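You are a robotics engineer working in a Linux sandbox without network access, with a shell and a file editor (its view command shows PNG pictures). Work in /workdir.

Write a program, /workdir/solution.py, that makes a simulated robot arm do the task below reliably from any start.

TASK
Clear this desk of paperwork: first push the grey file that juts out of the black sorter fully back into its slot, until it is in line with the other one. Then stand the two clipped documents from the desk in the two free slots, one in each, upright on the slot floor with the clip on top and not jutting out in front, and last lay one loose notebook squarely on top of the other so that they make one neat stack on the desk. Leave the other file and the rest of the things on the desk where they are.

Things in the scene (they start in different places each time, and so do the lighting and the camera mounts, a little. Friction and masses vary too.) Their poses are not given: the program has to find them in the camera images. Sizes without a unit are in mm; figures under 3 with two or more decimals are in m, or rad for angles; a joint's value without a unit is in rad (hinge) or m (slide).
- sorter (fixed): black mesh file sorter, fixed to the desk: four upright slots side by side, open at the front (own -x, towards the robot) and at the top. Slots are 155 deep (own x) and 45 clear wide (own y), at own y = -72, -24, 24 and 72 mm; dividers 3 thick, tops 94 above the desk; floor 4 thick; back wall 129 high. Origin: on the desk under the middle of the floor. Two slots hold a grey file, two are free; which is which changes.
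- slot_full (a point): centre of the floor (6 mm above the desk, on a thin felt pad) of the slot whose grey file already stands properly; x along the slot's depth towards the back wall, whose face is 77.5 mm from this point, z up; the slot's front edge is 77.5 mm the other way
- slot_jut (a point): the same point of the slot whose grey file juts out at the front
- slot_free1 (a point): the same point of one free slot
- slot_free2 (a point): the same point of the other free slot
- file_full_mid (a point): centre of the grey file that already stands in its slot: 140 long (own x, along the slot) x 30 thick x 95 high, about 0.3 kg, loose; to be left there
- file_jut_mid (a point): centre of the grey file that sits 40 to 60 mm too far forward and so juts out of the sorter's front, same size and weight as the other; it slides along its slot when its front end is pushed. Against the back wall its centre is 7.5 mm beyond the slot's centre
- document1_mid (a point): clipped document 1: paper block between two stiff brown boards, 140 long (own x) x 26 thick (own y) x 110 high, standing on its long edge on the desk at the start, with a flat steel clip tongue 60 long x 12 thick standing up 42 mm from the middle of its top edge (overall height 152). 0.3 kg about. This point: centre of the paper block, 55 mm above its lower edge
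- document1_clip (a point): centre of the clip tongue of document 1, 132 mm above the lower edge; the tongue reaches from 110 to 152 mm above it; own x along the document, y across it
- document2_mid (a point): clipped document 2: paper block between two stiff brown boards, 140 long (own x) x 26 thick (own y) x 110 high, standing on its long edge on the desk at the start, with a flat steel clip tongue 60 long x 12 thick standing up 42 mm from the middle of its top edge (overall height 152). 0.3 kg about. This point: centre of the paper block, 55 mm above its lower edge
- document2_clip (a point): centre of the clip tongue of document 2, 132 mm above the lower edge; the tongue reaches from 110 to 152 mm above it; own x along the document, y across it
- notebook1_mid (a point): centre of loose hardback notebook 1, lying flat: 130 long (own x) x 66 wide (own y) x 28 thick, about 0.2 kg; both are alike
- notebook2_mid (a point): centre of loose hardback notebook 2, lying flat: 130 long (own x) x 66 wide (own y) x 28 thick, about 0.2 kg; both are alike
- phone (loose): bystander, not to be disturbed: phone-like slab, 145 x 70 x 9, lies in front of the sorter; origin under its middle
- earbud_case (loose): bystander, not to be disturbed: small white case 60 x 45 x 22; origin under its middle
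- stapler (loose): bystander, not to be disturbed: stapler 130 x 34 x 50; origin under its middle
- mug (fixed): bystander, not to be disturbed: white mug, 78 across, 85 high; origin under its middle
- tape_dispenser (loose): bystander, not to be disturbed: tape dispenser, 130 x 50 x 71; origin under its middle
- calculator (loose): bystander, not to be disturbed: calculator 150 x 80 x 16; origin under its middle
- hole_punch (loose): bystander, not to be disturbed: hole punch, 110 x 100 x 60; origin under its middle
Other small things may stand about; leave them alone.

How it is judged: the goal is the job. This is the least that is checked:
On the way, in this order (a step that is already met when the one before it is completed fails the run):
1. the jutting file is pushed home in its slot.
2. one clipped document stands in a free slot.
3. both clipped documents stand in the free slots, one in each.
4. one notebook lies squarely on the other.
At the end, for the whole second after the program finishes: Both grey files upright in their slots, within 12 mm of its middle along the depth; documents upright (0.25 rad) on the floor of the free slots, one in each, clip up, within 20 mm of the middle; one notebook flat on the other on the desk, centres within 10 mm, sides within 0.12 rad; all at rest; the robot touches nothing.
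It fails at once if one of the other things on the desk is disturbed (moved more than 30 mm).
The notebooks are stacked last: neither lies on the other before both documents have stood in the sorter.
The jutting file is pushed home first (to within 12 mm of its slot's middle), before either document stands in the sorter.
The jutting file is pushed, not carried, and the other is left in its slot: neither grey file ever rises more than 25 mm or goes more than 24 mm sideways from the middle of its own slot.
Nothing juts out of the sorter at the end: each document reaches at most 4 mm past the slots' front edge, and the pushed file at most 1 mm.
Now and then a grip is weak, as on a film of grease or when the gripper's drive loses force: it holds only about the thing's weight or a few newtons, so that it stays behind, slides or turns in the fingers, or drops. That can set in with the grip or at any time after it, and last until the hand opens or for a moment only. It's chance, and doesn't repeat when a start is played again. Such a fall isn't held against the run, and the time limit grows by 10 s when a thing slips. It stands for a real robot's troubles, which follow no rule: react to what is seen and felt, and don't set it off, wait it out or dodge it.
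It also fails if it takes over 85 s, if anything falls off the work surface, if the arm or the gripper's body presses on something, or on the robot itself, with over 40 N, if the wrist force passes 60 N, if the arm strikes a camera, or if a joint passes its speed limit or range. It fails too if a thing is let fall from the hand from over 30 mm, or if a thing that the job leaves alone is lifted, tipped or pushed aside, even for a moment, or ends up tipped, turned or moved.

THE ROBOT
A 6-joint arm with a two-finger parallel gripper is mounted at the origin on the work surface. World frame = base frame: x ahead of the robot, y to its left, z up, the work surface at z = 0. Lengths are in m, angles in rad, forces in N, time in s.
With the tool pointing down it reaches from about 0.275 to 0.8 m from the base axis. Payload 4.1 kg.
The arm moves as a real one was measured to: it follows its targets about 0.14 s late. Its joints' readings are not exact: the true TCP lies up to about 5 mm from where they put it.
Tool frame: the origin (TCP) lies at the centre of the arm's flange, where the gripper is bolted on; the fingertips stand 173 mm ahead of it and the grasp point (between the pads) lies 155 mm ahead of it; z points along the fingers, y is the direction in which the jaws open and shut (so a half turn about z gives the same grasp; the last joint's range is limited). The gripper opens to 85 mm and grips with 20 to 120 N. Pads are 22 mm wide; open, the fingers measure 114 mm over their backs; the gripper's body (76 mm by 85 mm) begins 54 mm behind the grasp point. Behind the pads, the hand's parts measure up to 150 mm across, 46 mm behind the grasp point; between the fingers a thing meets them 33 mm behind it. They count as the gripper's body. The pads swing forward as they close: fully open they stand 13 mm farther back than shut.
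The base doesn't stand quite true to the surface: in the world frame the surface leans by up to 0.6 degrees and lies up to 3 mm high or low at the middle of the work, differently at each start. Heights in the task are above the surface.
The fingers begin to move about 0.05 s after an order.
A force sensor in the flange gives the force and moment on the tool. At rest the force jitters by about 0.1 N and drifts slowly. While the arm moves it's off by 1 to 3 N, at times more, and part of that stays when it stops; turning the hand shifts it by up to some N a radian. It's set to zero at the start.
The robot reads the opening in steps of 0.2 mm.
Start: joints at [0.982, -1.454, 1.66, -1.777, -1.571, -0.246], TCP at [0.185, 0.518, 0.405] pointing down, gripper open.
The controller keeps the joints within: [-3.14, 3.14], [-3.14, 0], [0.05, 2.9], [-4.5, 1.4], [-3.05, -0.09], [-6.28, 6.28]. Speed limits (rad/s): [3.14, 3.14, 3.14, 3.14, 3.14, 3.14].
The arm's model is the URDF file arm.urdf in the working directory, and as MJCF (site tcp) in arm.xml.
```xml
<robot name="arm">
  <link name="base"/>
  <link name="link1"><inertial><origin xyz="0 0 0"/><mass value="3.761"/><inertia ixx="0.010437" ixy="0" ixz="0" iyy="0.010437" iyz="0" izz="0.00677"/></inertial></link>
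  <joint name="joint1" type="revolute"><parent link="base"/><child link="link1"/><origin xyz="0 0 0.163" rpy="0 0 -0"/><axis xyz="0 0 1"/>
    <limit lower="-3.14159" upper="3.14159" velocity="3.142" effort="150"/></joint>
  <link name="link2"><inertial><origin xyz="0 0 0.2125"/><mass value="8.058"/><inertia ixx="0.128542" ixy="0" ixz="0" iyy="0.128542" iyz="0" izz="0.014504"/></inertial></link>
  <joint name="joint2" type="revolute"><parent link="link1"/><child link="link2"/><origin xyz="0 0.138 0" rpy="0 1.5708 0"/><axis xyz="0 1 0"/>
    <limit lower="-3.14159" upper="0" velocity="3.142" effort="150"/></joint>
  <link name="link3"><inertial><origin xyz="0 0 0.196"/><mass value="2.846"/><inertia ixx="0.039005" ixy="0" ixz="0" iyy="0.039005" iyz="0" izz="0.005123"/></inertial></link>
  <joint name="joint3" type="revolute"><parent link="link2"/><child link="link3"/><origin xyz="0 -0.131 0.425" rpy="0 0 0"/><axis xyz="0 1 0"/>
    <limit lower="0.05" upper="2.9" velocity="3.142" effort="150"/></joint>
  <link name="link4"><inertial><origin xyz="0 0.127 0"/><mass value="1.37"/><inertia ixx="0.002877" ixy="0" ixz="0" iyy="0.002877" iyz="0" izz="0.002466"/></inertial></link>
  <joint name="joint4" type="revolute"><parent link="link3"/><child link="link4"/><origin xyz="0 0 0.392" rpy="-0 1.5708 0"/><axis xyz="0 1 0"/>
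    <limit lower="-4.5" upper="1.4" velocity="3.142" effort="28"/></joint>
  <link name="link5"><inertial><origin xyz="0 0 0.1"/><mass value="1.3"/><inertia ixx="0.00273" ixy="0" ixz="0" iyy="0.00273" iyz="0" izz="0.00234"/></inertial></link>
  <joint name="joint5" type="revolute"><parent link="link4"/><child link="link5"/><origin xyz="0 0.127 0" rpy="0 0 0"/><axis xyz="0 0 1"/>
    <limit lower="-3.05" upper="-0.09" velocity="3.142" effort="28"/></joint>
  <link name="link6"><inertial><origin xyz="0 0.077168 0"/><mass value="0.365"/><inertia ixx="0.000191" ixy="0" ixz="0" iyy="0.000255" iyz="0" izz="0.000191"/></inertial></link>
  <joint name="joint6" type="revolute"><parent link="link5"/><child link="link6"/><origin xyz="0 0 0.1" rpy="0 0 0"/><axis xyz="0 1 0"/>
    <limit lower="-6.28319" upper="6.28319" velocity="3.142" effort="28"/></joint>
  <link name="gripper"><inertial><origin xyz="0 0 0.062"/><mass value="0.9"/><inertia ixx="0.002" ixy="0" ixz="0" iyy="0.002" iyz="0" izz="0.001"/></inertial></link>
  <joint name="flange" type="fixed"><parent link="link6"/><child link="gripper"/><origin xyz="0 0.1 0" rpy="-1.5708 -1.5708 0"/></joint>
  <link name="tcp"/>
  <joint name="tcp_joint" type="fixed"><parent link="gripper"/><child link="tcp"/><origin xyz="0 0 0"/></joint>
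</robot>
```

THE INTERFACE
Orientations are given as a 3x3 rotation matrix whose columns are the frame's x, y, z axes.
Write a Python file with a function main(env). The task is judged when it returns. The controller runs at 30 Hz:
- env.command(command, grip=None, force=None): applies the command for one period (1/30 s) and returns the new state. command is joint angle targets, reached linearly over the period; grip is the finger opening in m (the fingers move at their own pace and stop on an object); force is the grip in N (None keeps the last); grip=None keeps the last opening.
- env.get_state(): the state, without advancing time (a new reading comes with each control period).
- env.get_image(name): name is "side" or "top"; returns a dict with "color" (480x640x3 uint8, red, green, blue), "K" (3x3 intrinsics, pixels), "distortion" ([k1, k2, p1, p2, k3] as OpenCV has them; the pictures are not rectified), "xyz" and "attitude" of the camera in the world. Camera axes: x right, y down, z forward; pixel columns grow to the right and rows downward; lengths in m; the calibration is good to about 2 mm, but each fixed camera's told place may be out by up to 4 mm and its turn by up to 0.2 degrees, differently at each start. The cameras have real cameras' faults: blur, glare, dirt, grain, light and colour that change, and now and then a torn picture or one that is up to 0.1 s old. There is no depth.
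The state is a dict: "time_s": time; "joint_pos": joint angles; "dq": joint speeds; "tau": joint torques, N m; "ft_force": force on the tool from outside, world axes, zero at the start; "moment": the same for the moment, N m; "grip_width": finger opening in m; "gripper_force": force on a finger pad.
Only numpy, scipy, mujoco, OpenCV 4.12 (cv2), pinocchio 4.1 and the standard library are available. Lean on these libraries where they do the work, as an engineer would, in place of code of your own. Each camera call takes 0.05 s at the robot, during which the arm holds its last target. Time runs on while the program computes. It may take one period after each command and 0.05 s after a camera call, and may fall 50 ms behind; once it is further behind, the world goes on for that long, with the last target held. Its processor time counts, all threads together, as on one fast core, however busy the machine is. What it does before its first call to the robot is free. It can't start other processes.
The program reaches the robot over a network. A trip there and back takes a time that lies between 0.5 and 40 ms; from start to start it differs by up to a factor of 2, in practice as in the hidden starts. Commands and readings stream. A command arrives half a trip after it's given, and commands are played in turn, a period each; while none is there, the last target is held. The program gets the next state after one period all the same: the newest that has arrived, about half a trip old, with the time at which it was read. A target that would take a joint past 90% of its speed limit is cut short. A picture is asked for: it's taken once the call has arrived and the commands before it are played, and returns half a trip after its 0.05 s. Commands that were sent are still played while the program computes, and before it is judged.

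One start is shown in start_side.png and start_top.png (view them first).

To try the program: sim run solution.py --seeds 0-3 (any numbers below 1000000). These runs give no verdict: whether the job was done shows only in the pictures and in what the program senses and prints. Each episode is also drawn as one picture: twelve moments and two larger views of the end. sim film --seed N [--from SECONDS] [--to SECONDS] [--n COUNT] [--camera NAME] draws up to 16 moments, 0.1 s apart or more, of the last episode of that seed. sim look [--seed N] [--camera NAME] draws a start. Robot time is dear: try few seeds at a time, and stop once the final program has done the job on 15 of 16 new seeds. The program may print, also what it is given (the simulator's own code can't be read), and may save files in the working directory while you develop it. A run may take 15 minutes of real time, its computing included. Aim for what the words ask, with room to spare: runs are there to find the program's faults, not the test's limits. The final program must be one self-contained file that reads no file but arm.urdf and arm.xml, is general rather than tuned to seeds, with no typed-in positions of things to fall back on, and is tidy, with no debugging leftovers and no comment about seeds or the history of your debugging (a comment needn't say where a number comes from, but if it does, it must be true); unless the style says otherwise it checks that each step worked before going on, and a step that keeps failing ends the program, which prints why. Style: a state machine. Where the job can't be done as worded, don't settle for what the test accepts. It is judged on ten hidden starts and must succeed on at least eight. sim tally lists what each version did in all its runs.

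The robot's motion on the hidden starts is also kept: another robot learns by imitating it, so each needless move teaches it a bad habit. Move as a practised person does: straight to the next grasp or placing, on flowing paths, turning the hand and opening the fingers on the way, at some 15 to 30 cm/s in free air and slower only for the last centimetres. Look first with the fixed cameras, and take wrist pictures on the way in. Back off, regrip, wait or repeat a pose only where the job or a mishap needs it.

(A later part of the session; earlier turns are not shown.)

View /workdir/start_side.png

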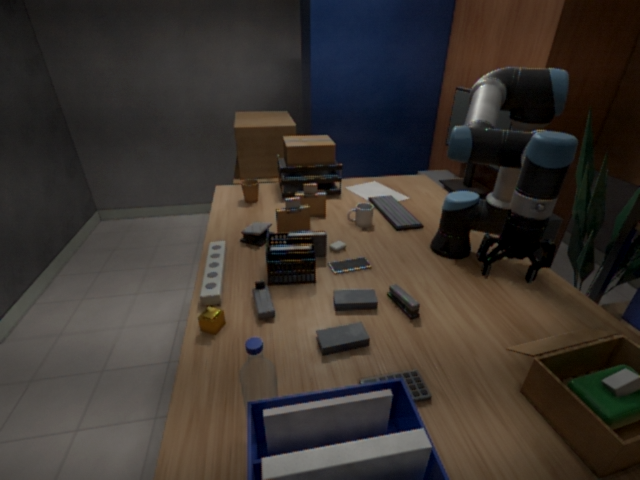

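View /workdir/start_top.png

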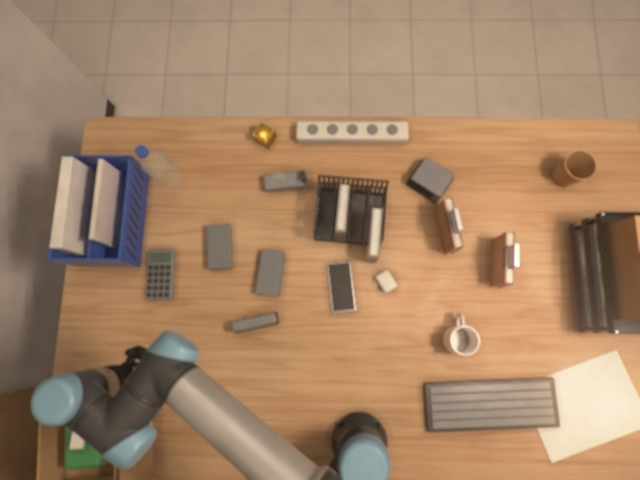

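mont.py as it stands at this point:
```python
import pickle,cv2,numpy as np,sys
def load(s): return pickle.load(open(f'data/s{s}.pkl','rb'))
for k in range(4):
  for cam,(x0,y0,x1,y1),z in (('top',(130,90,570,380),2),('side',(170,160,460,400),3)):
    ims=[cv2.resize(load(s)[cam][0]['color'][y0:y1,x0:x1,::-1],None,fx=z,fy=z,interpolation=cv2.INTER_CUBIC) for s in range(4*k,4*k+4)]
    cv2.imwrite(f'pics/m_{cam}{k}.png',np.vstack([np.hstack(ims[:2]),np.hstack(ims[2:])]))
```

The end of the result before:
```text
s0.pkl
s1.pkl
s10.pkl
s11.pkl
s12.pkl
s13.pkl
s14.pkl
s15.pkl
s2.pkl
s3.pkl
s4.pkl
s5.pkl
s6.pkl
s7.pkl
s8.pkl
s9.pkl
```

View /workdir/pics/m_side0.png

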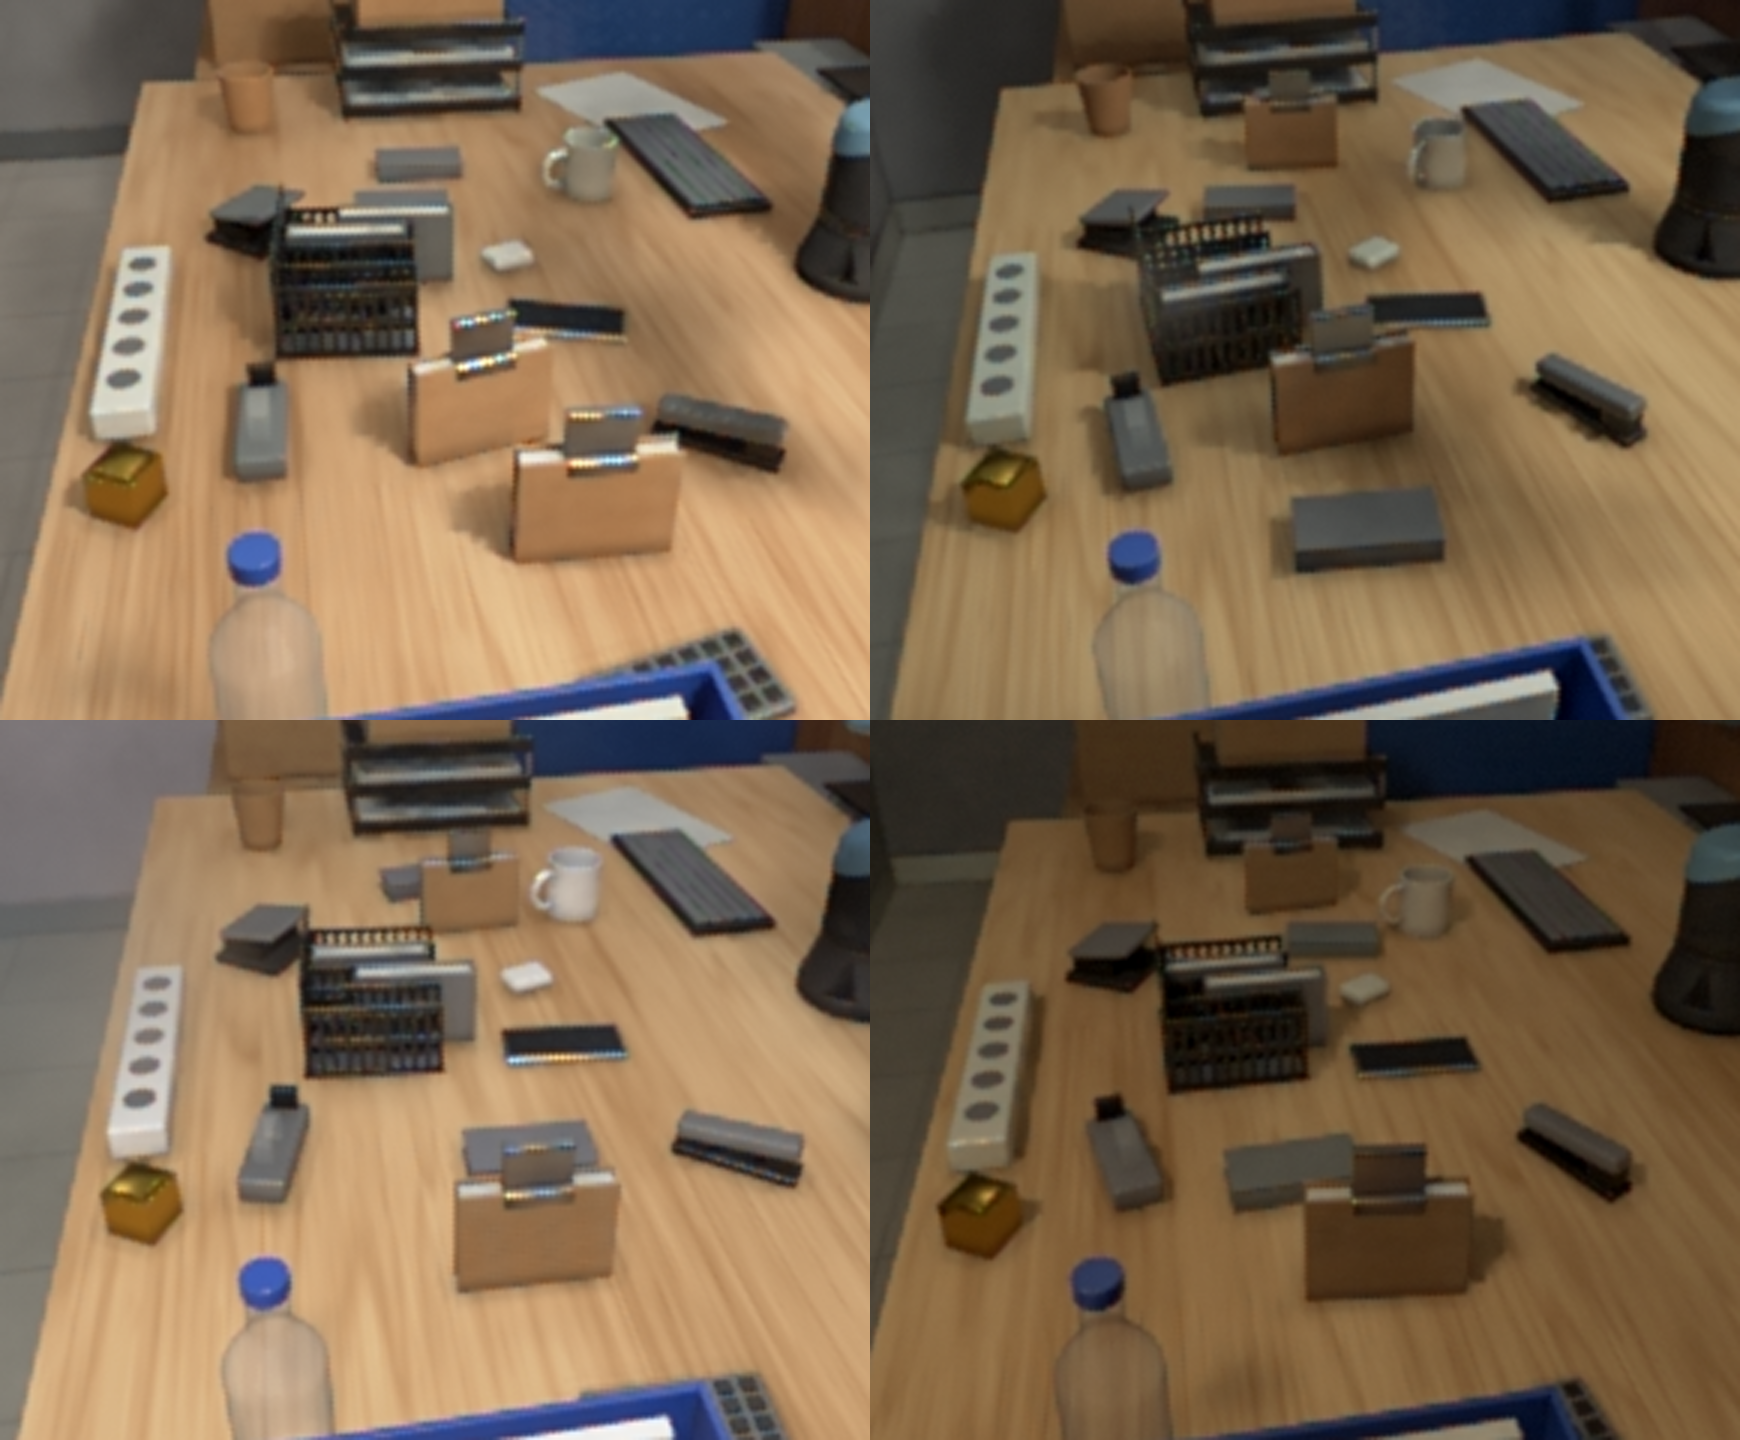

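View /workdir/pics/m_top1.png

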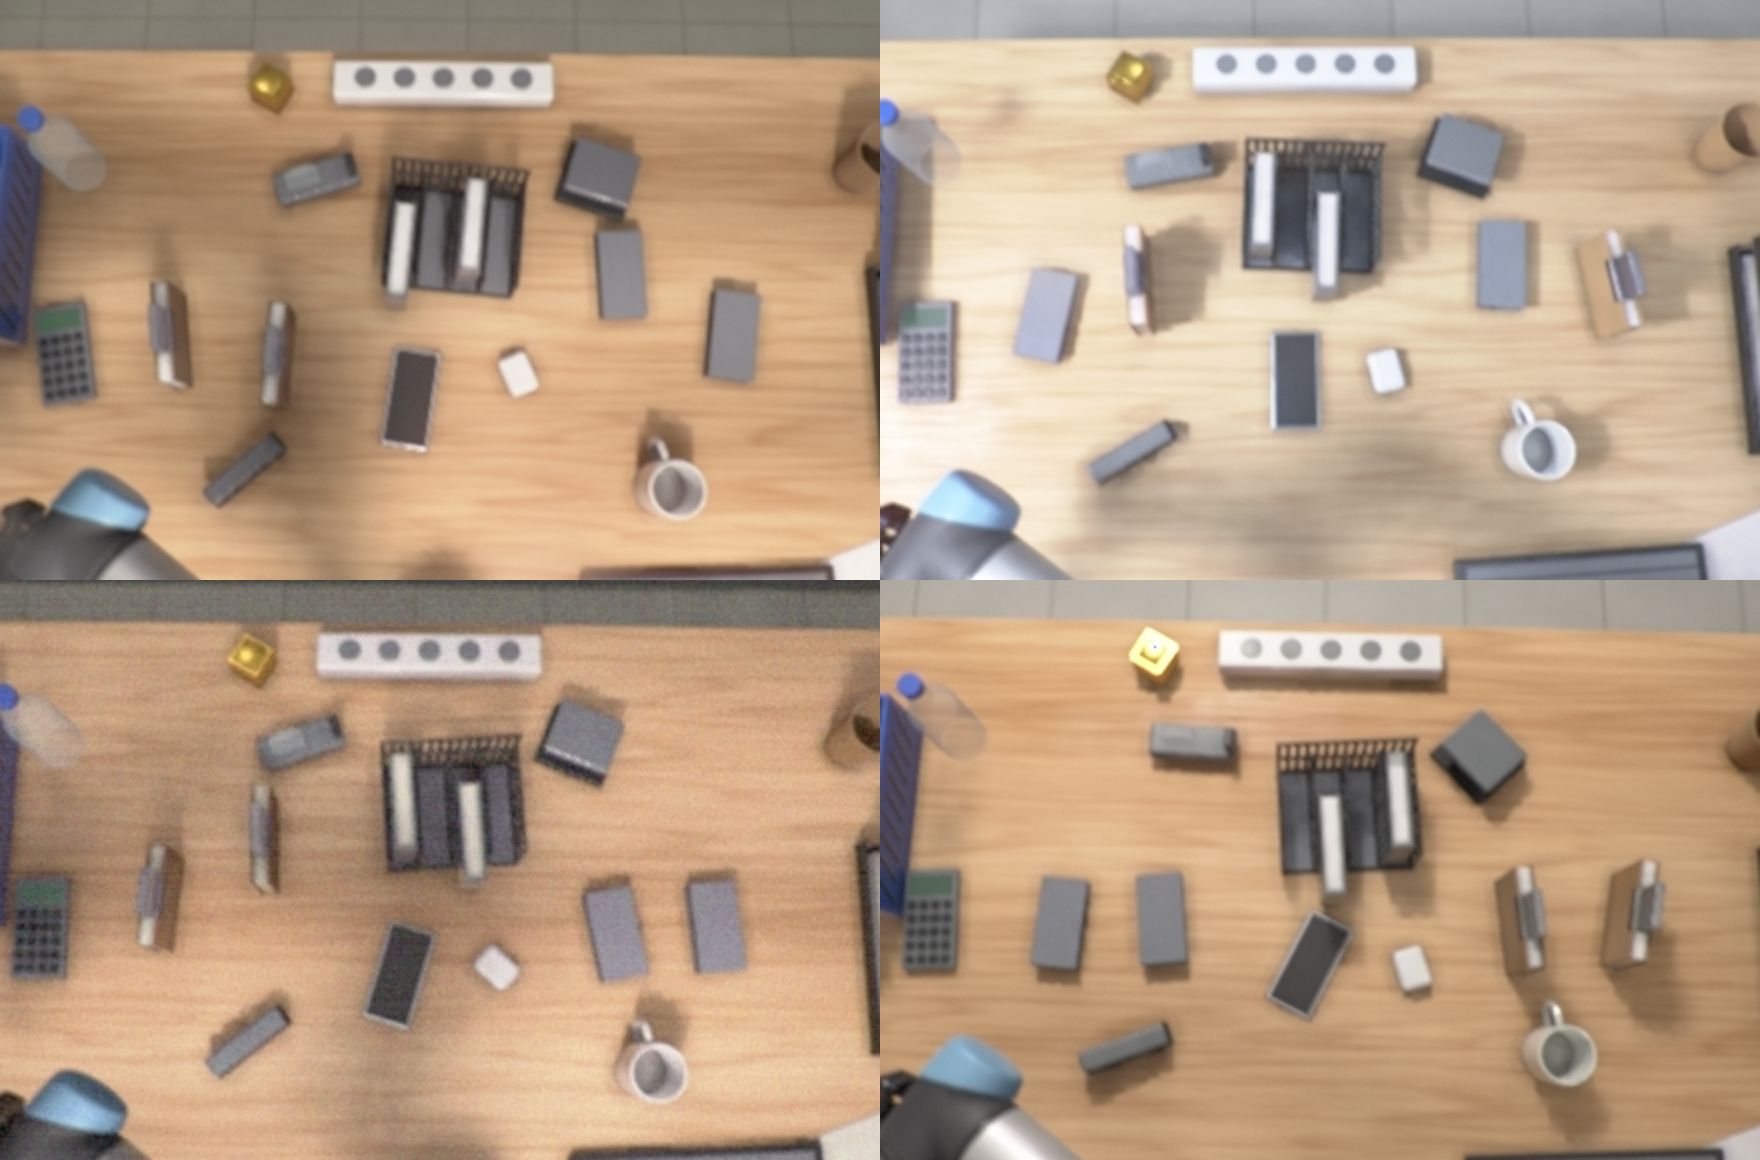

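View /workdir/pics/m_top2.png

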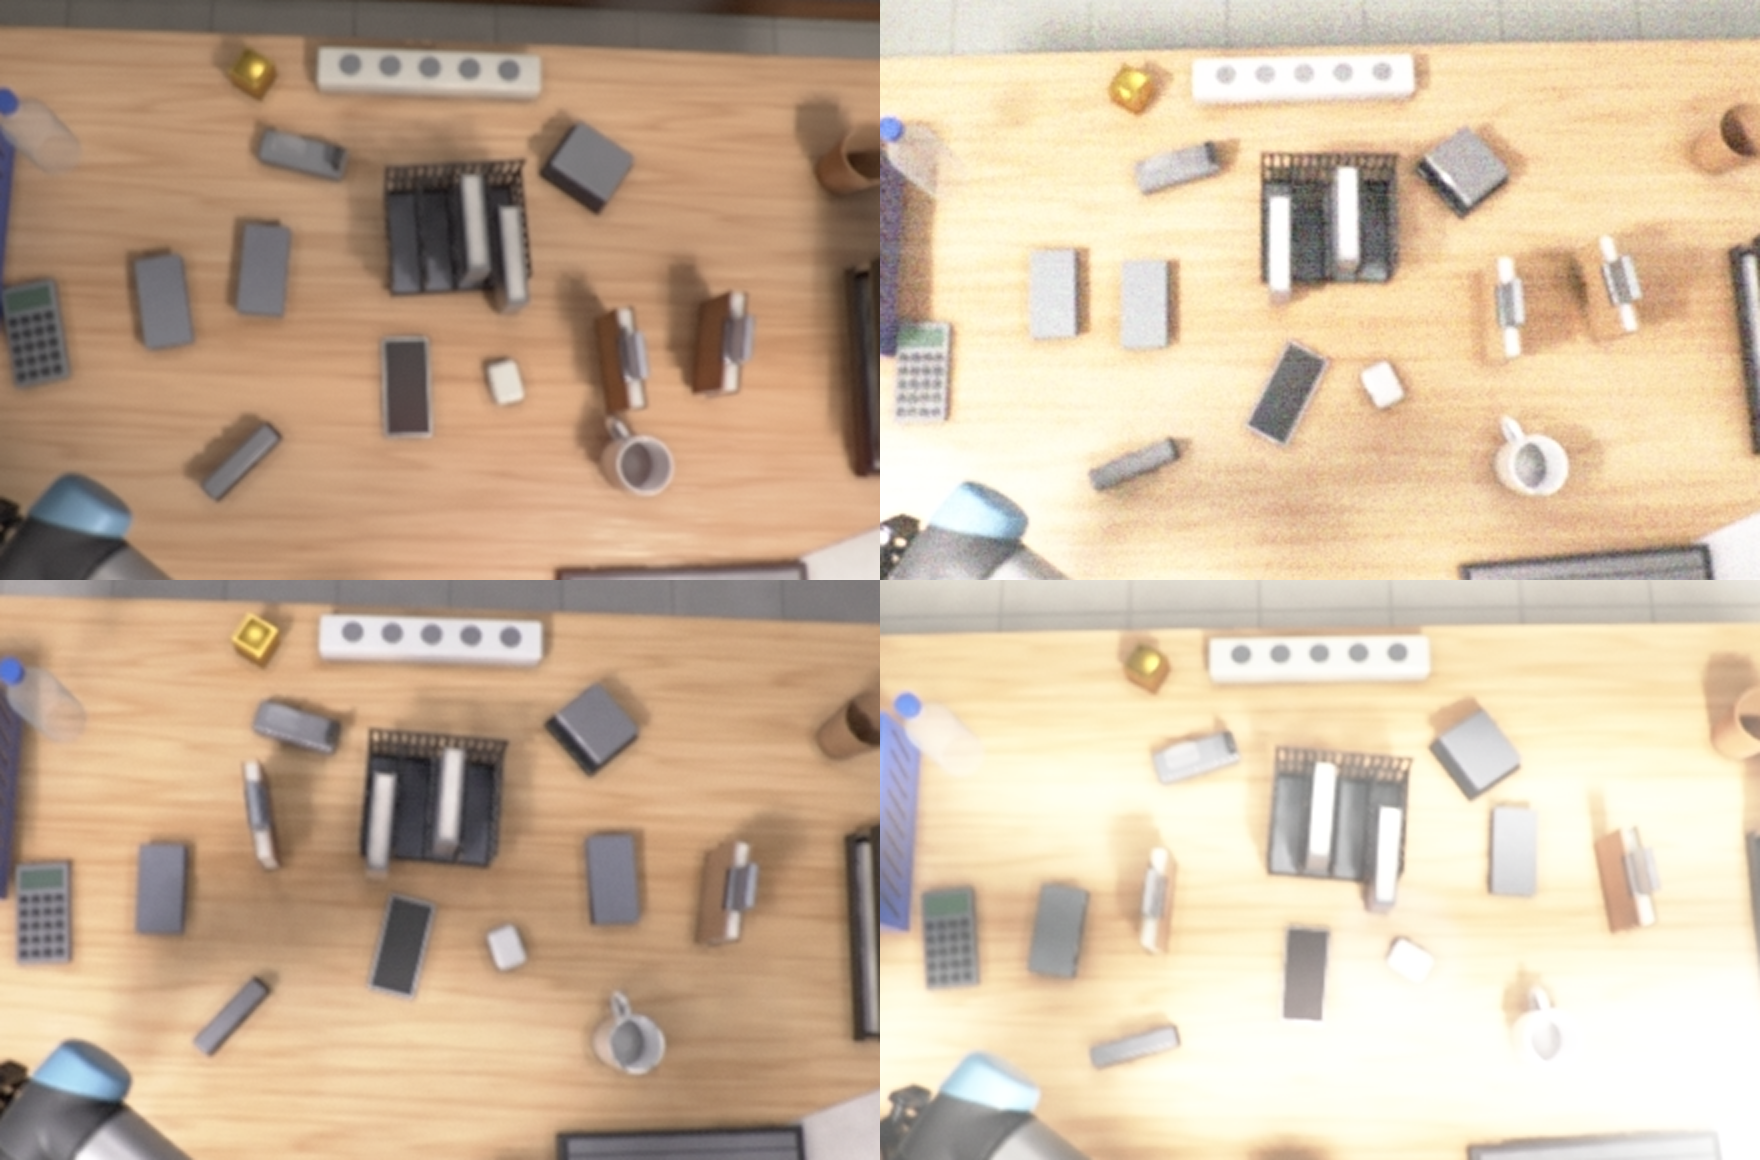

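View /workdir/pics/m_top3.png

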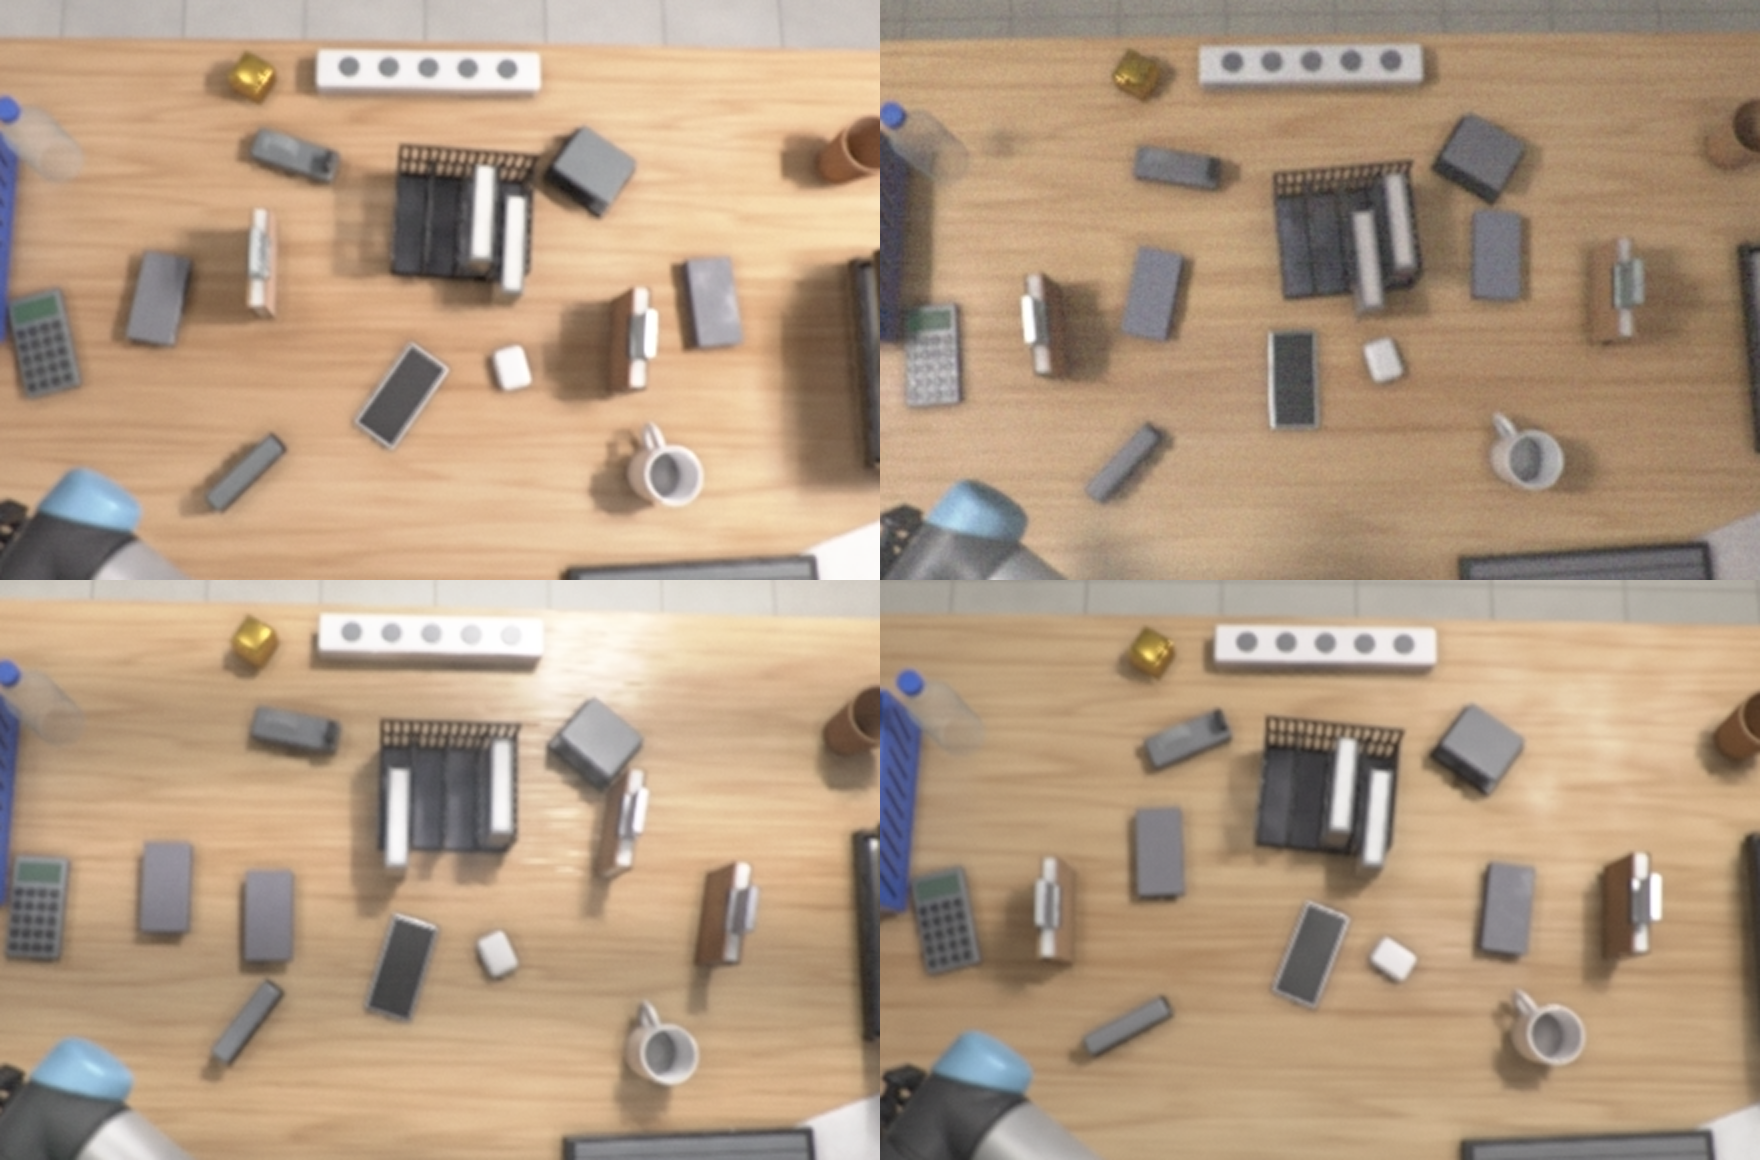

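```bash
cd /workdir; cat > z.py <<'E'
import pickle,cv2,numpy as np,sys
def load(s): return pickle.load(open(f'data/s{s}.pkl','rb'))
def av(s,c): return np.mean([f['color'] for f in load(s)[c]],0).astype(np.uint8)[...,::-1]
r=lambda a,z:cv2.resize(a,None,fx=z,fy=z,interpolation=cv2.INTER_CUBIC)
cv2.imwrite('pics/z.png',np.vstack([r(av(s,'top')[155:295,300:540],7) for s in (7,11)]))
cv2.imwrite('pics/z2.png',np.vstack([np.hstack([r(av(s,'side')[170:390,230:400],2.6) for s in ss]) for ss in ((4,5,6,7),(8,9,10,11),(12,13,14,15))]))
for s in range(16):
    d=load(s); print(s,[[round(f['color'].mean(),1) for f in d[c]] for c in ('top','side')],[[round(np.std(d[c][i]['color']*1.-d[c][i+1]['color']),1) for i in range(3)] for c in ('top','side')])
E
python3 z.py | sed 's/np.float64//g'
```

View /workdir/pics/z.png

View /workdir/pics/z2.png

```text
0 [[(147.1), (147.2), (147.2), (147.2)], [(107.4), (108.6), (107.6), (107.6)]] [[(0.9), (0.9), (0.9)], [(0.8), (0.8), (0.7)]]
1 [[(166.3), (166.3), (166.3), (166.4)], [(86.2), (86.3), (85.7), (84.7)]] [[(0.9), (0.9), (0.9)], [(1.3), (3.4), (3.5)]]
2 [[(125.7), (126.8), (126.7), (126.0)], [(107.9), (104.7), (104.8), (105.4)]] [[(5.5), (3.9), (5.6)], [(1.3), (0.8), (0.8)]]
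3 [[(132.8), (133.1), (132.7), (132.7)], [(50.5), (49.9), (51.5), (51.3)]] [[(1.5), (1.4), (1.5)], [(1.1), (1.3), (1.1)]]
4 [[(135.0), (136.3), (134.7), (136.7)], [(43.8), (44.1), (44.4), (45.4)]] [[(7.4), (7.2), (7.4)], [(4.2), (4.3), (4.3)]]
5 [[(169.3), (169.3), (169.3), (169.3)], [(152.2), (152.5), (151.9), (152.0)]] [[(0.8), (0.8), (0.8)], [(2.2), (2.2), (2.1)]]
6 [[(137.5), (137.4), (136.3), (135.9)], [(122.9), (122.0), (122.9), (123.8)]] [[(4.9), (7.3), (4.9)], [(11.1), (3.3), (11.0)]]
7 [[(137.9), (137.8), (138.4), (138.1)], [(123.3), (124.0), (123.3), (124.4)]] [[(1.5), (1.5), (1.5)], [(4.0), (4.2), (4.1)]]
8 [[(119.7), (119.1), (118.7), (119.3)], [(104.9), (104.5), (103.8), (103.8)]] [[(3.0), (10.2), (3.0)], [(1.0), (1.1), (1.0)]]
9 [[(198.4), (198.3), (197.9), (198.2)], [(99.0), (98.4), (98.2), (99.0)]] [[(6.5), (6.5), (6.5)], [(1.8), (1.7), (1.8)]]
10 [[(152.0), (152.3), (152.3), (152.0)], [(48.5), (49.5), (48.6), (48.4)]] [[(1.4), (1.4), (1.4)], [(6.8), (6.8), (7.1)]]
11 [[(212.4), (214.3), (210.8), (208.9)], [(89.7), (87.4), (89.2), (92.0)]] [[(8.0), (27.1), (8.2)], [(26.2), (7.6), (26.1)]]
12 [[(159.3), (158.7), (158.8), (159.2)], [(73.8), (75.0), (74.5), (74.7)]] [[(1.6), (1.5), (1.5)], [(12.0), (12.4), (12.0)]]
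13 [[(121.6), (121.6), (121.7), (121.6)], [(44.0), (44.0), (44.3), (44.6)]] [[(4.1), (4.1), (4.1)], [(1.0), (1.0), (1.0)]]
14 [[(144.1), (146.6), (143.9), (149.4)], [(144.5), (143.5), (143.7), (143.9)]] [[(24.3), (23.4), (22.7)], [(2.8), (2.8), (2.8)]]
15 [[(141.0), (141.8), (141.7), (141.5)], [(83.2), (82.9), (83.1), (83.1)]] [[(1.3), (1.2), (1.2)], [(2.8), (2.7), (2.8)]]
```

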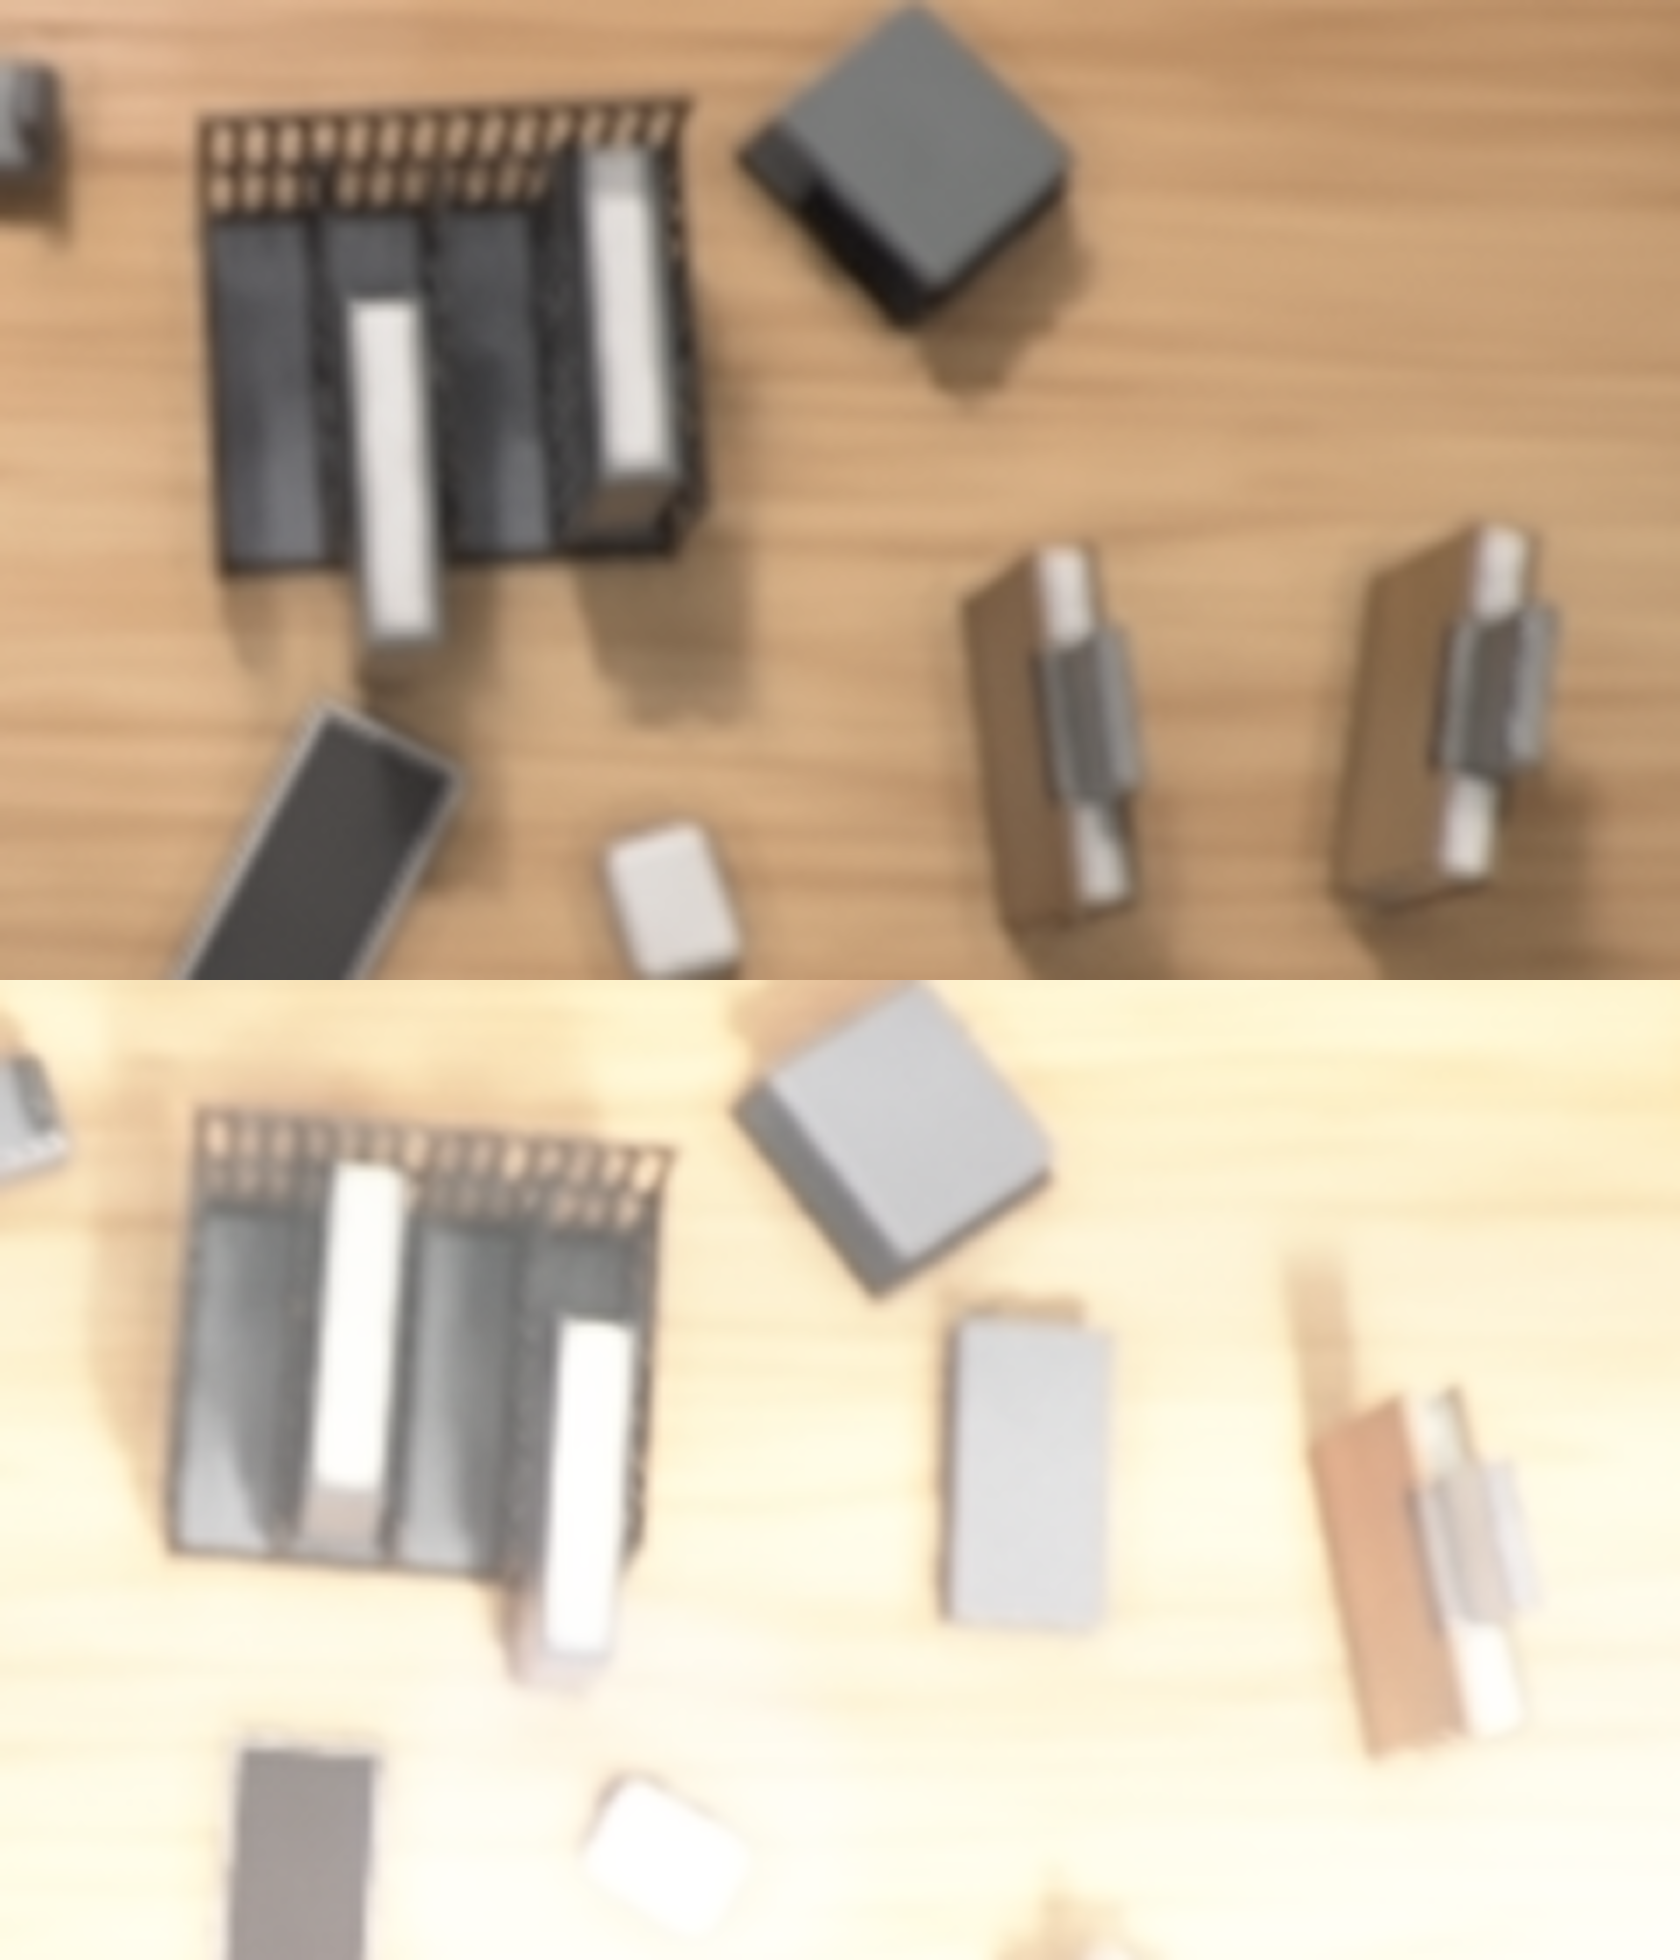

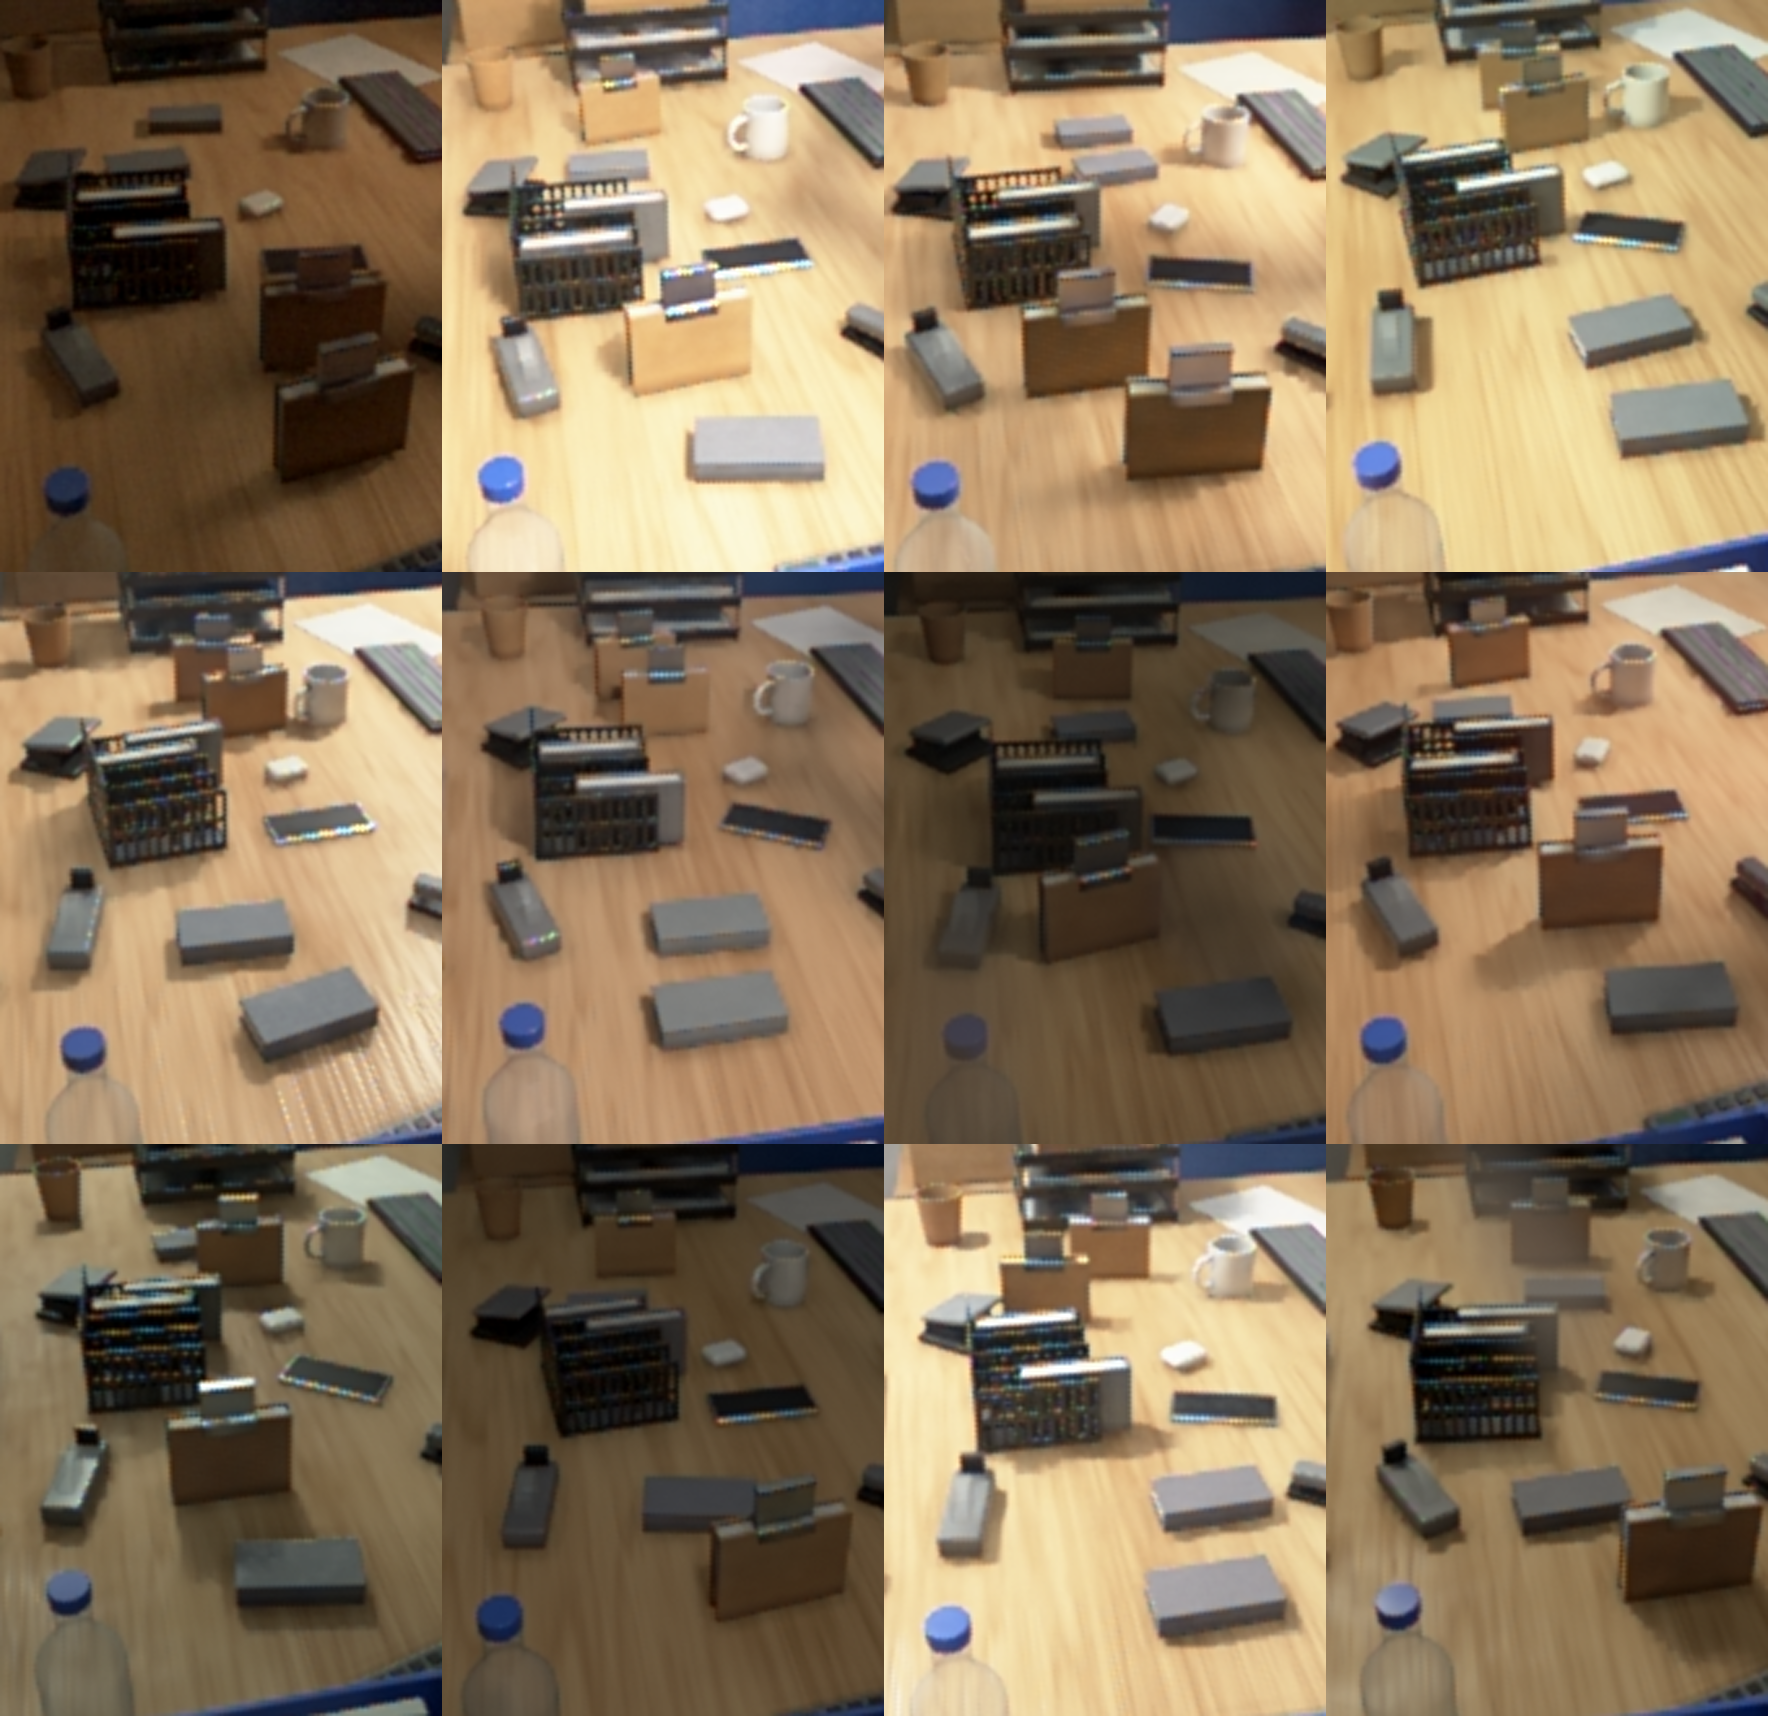

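```bash
cd /workdir; sim look --seed 11 --camera top; python3 -c "
import cv2,glob
for f in glob.glob('pics/look*'): print(f,cv2.imread(f).shape,cv2.imread(f).mean())"
cat > z.py <<'E'
import pickle,cv2,numpy as np,sys
def load(s): return pickle.load(open(f'data/s{s}.pkl','rb'))
out=[]
for s in (0,1,3,4,6,8,9,11,13,14):
    im=np.median([f['color'] for f in load(s)['top'][:3]],0).astype(np.uint8)
    desk=cv2.resize(cv2.medianBlur(cv2.resize(im,None,fx=.25,fy=.25,interpolation=cv2.INTER_AREA),27),(640,480)).astype(np.float32)
    f=cv2.GaussianBlur(im.astype(np.float32),(0,0),.7)
    sat=lambda a:(a[...,0]-a[...,2])/(a[...,0]+10)
    g=np.clip((sat(desk)-sat(f))/np.maximum(sat(desk),.1),-.3,1.3)
    out.append(((g+.3)*159).astype(np.uint8)[90:380,130:570])
for s in (11,14):
    d=load(s)['top']; out.append(np.clip(128+d[1]['color'][...,1]*1.-d[2]['color'][...,1],0,255).astype(np.uint8)[90:380,130:570])
cv2.imwrite('pics/z.png',np.vstack([np.hstack(out[i:i+4]) for i in (0,4,8)]))
E
python3 z.py
```

View /workdir/pics/z.png

```text
picture: /workdir/pics/look_2.png
pics/look_1.png (480, 640, 3) 152.12165907118055
pics/look_2.png (480, 640, 3) 212.2983224826389
```

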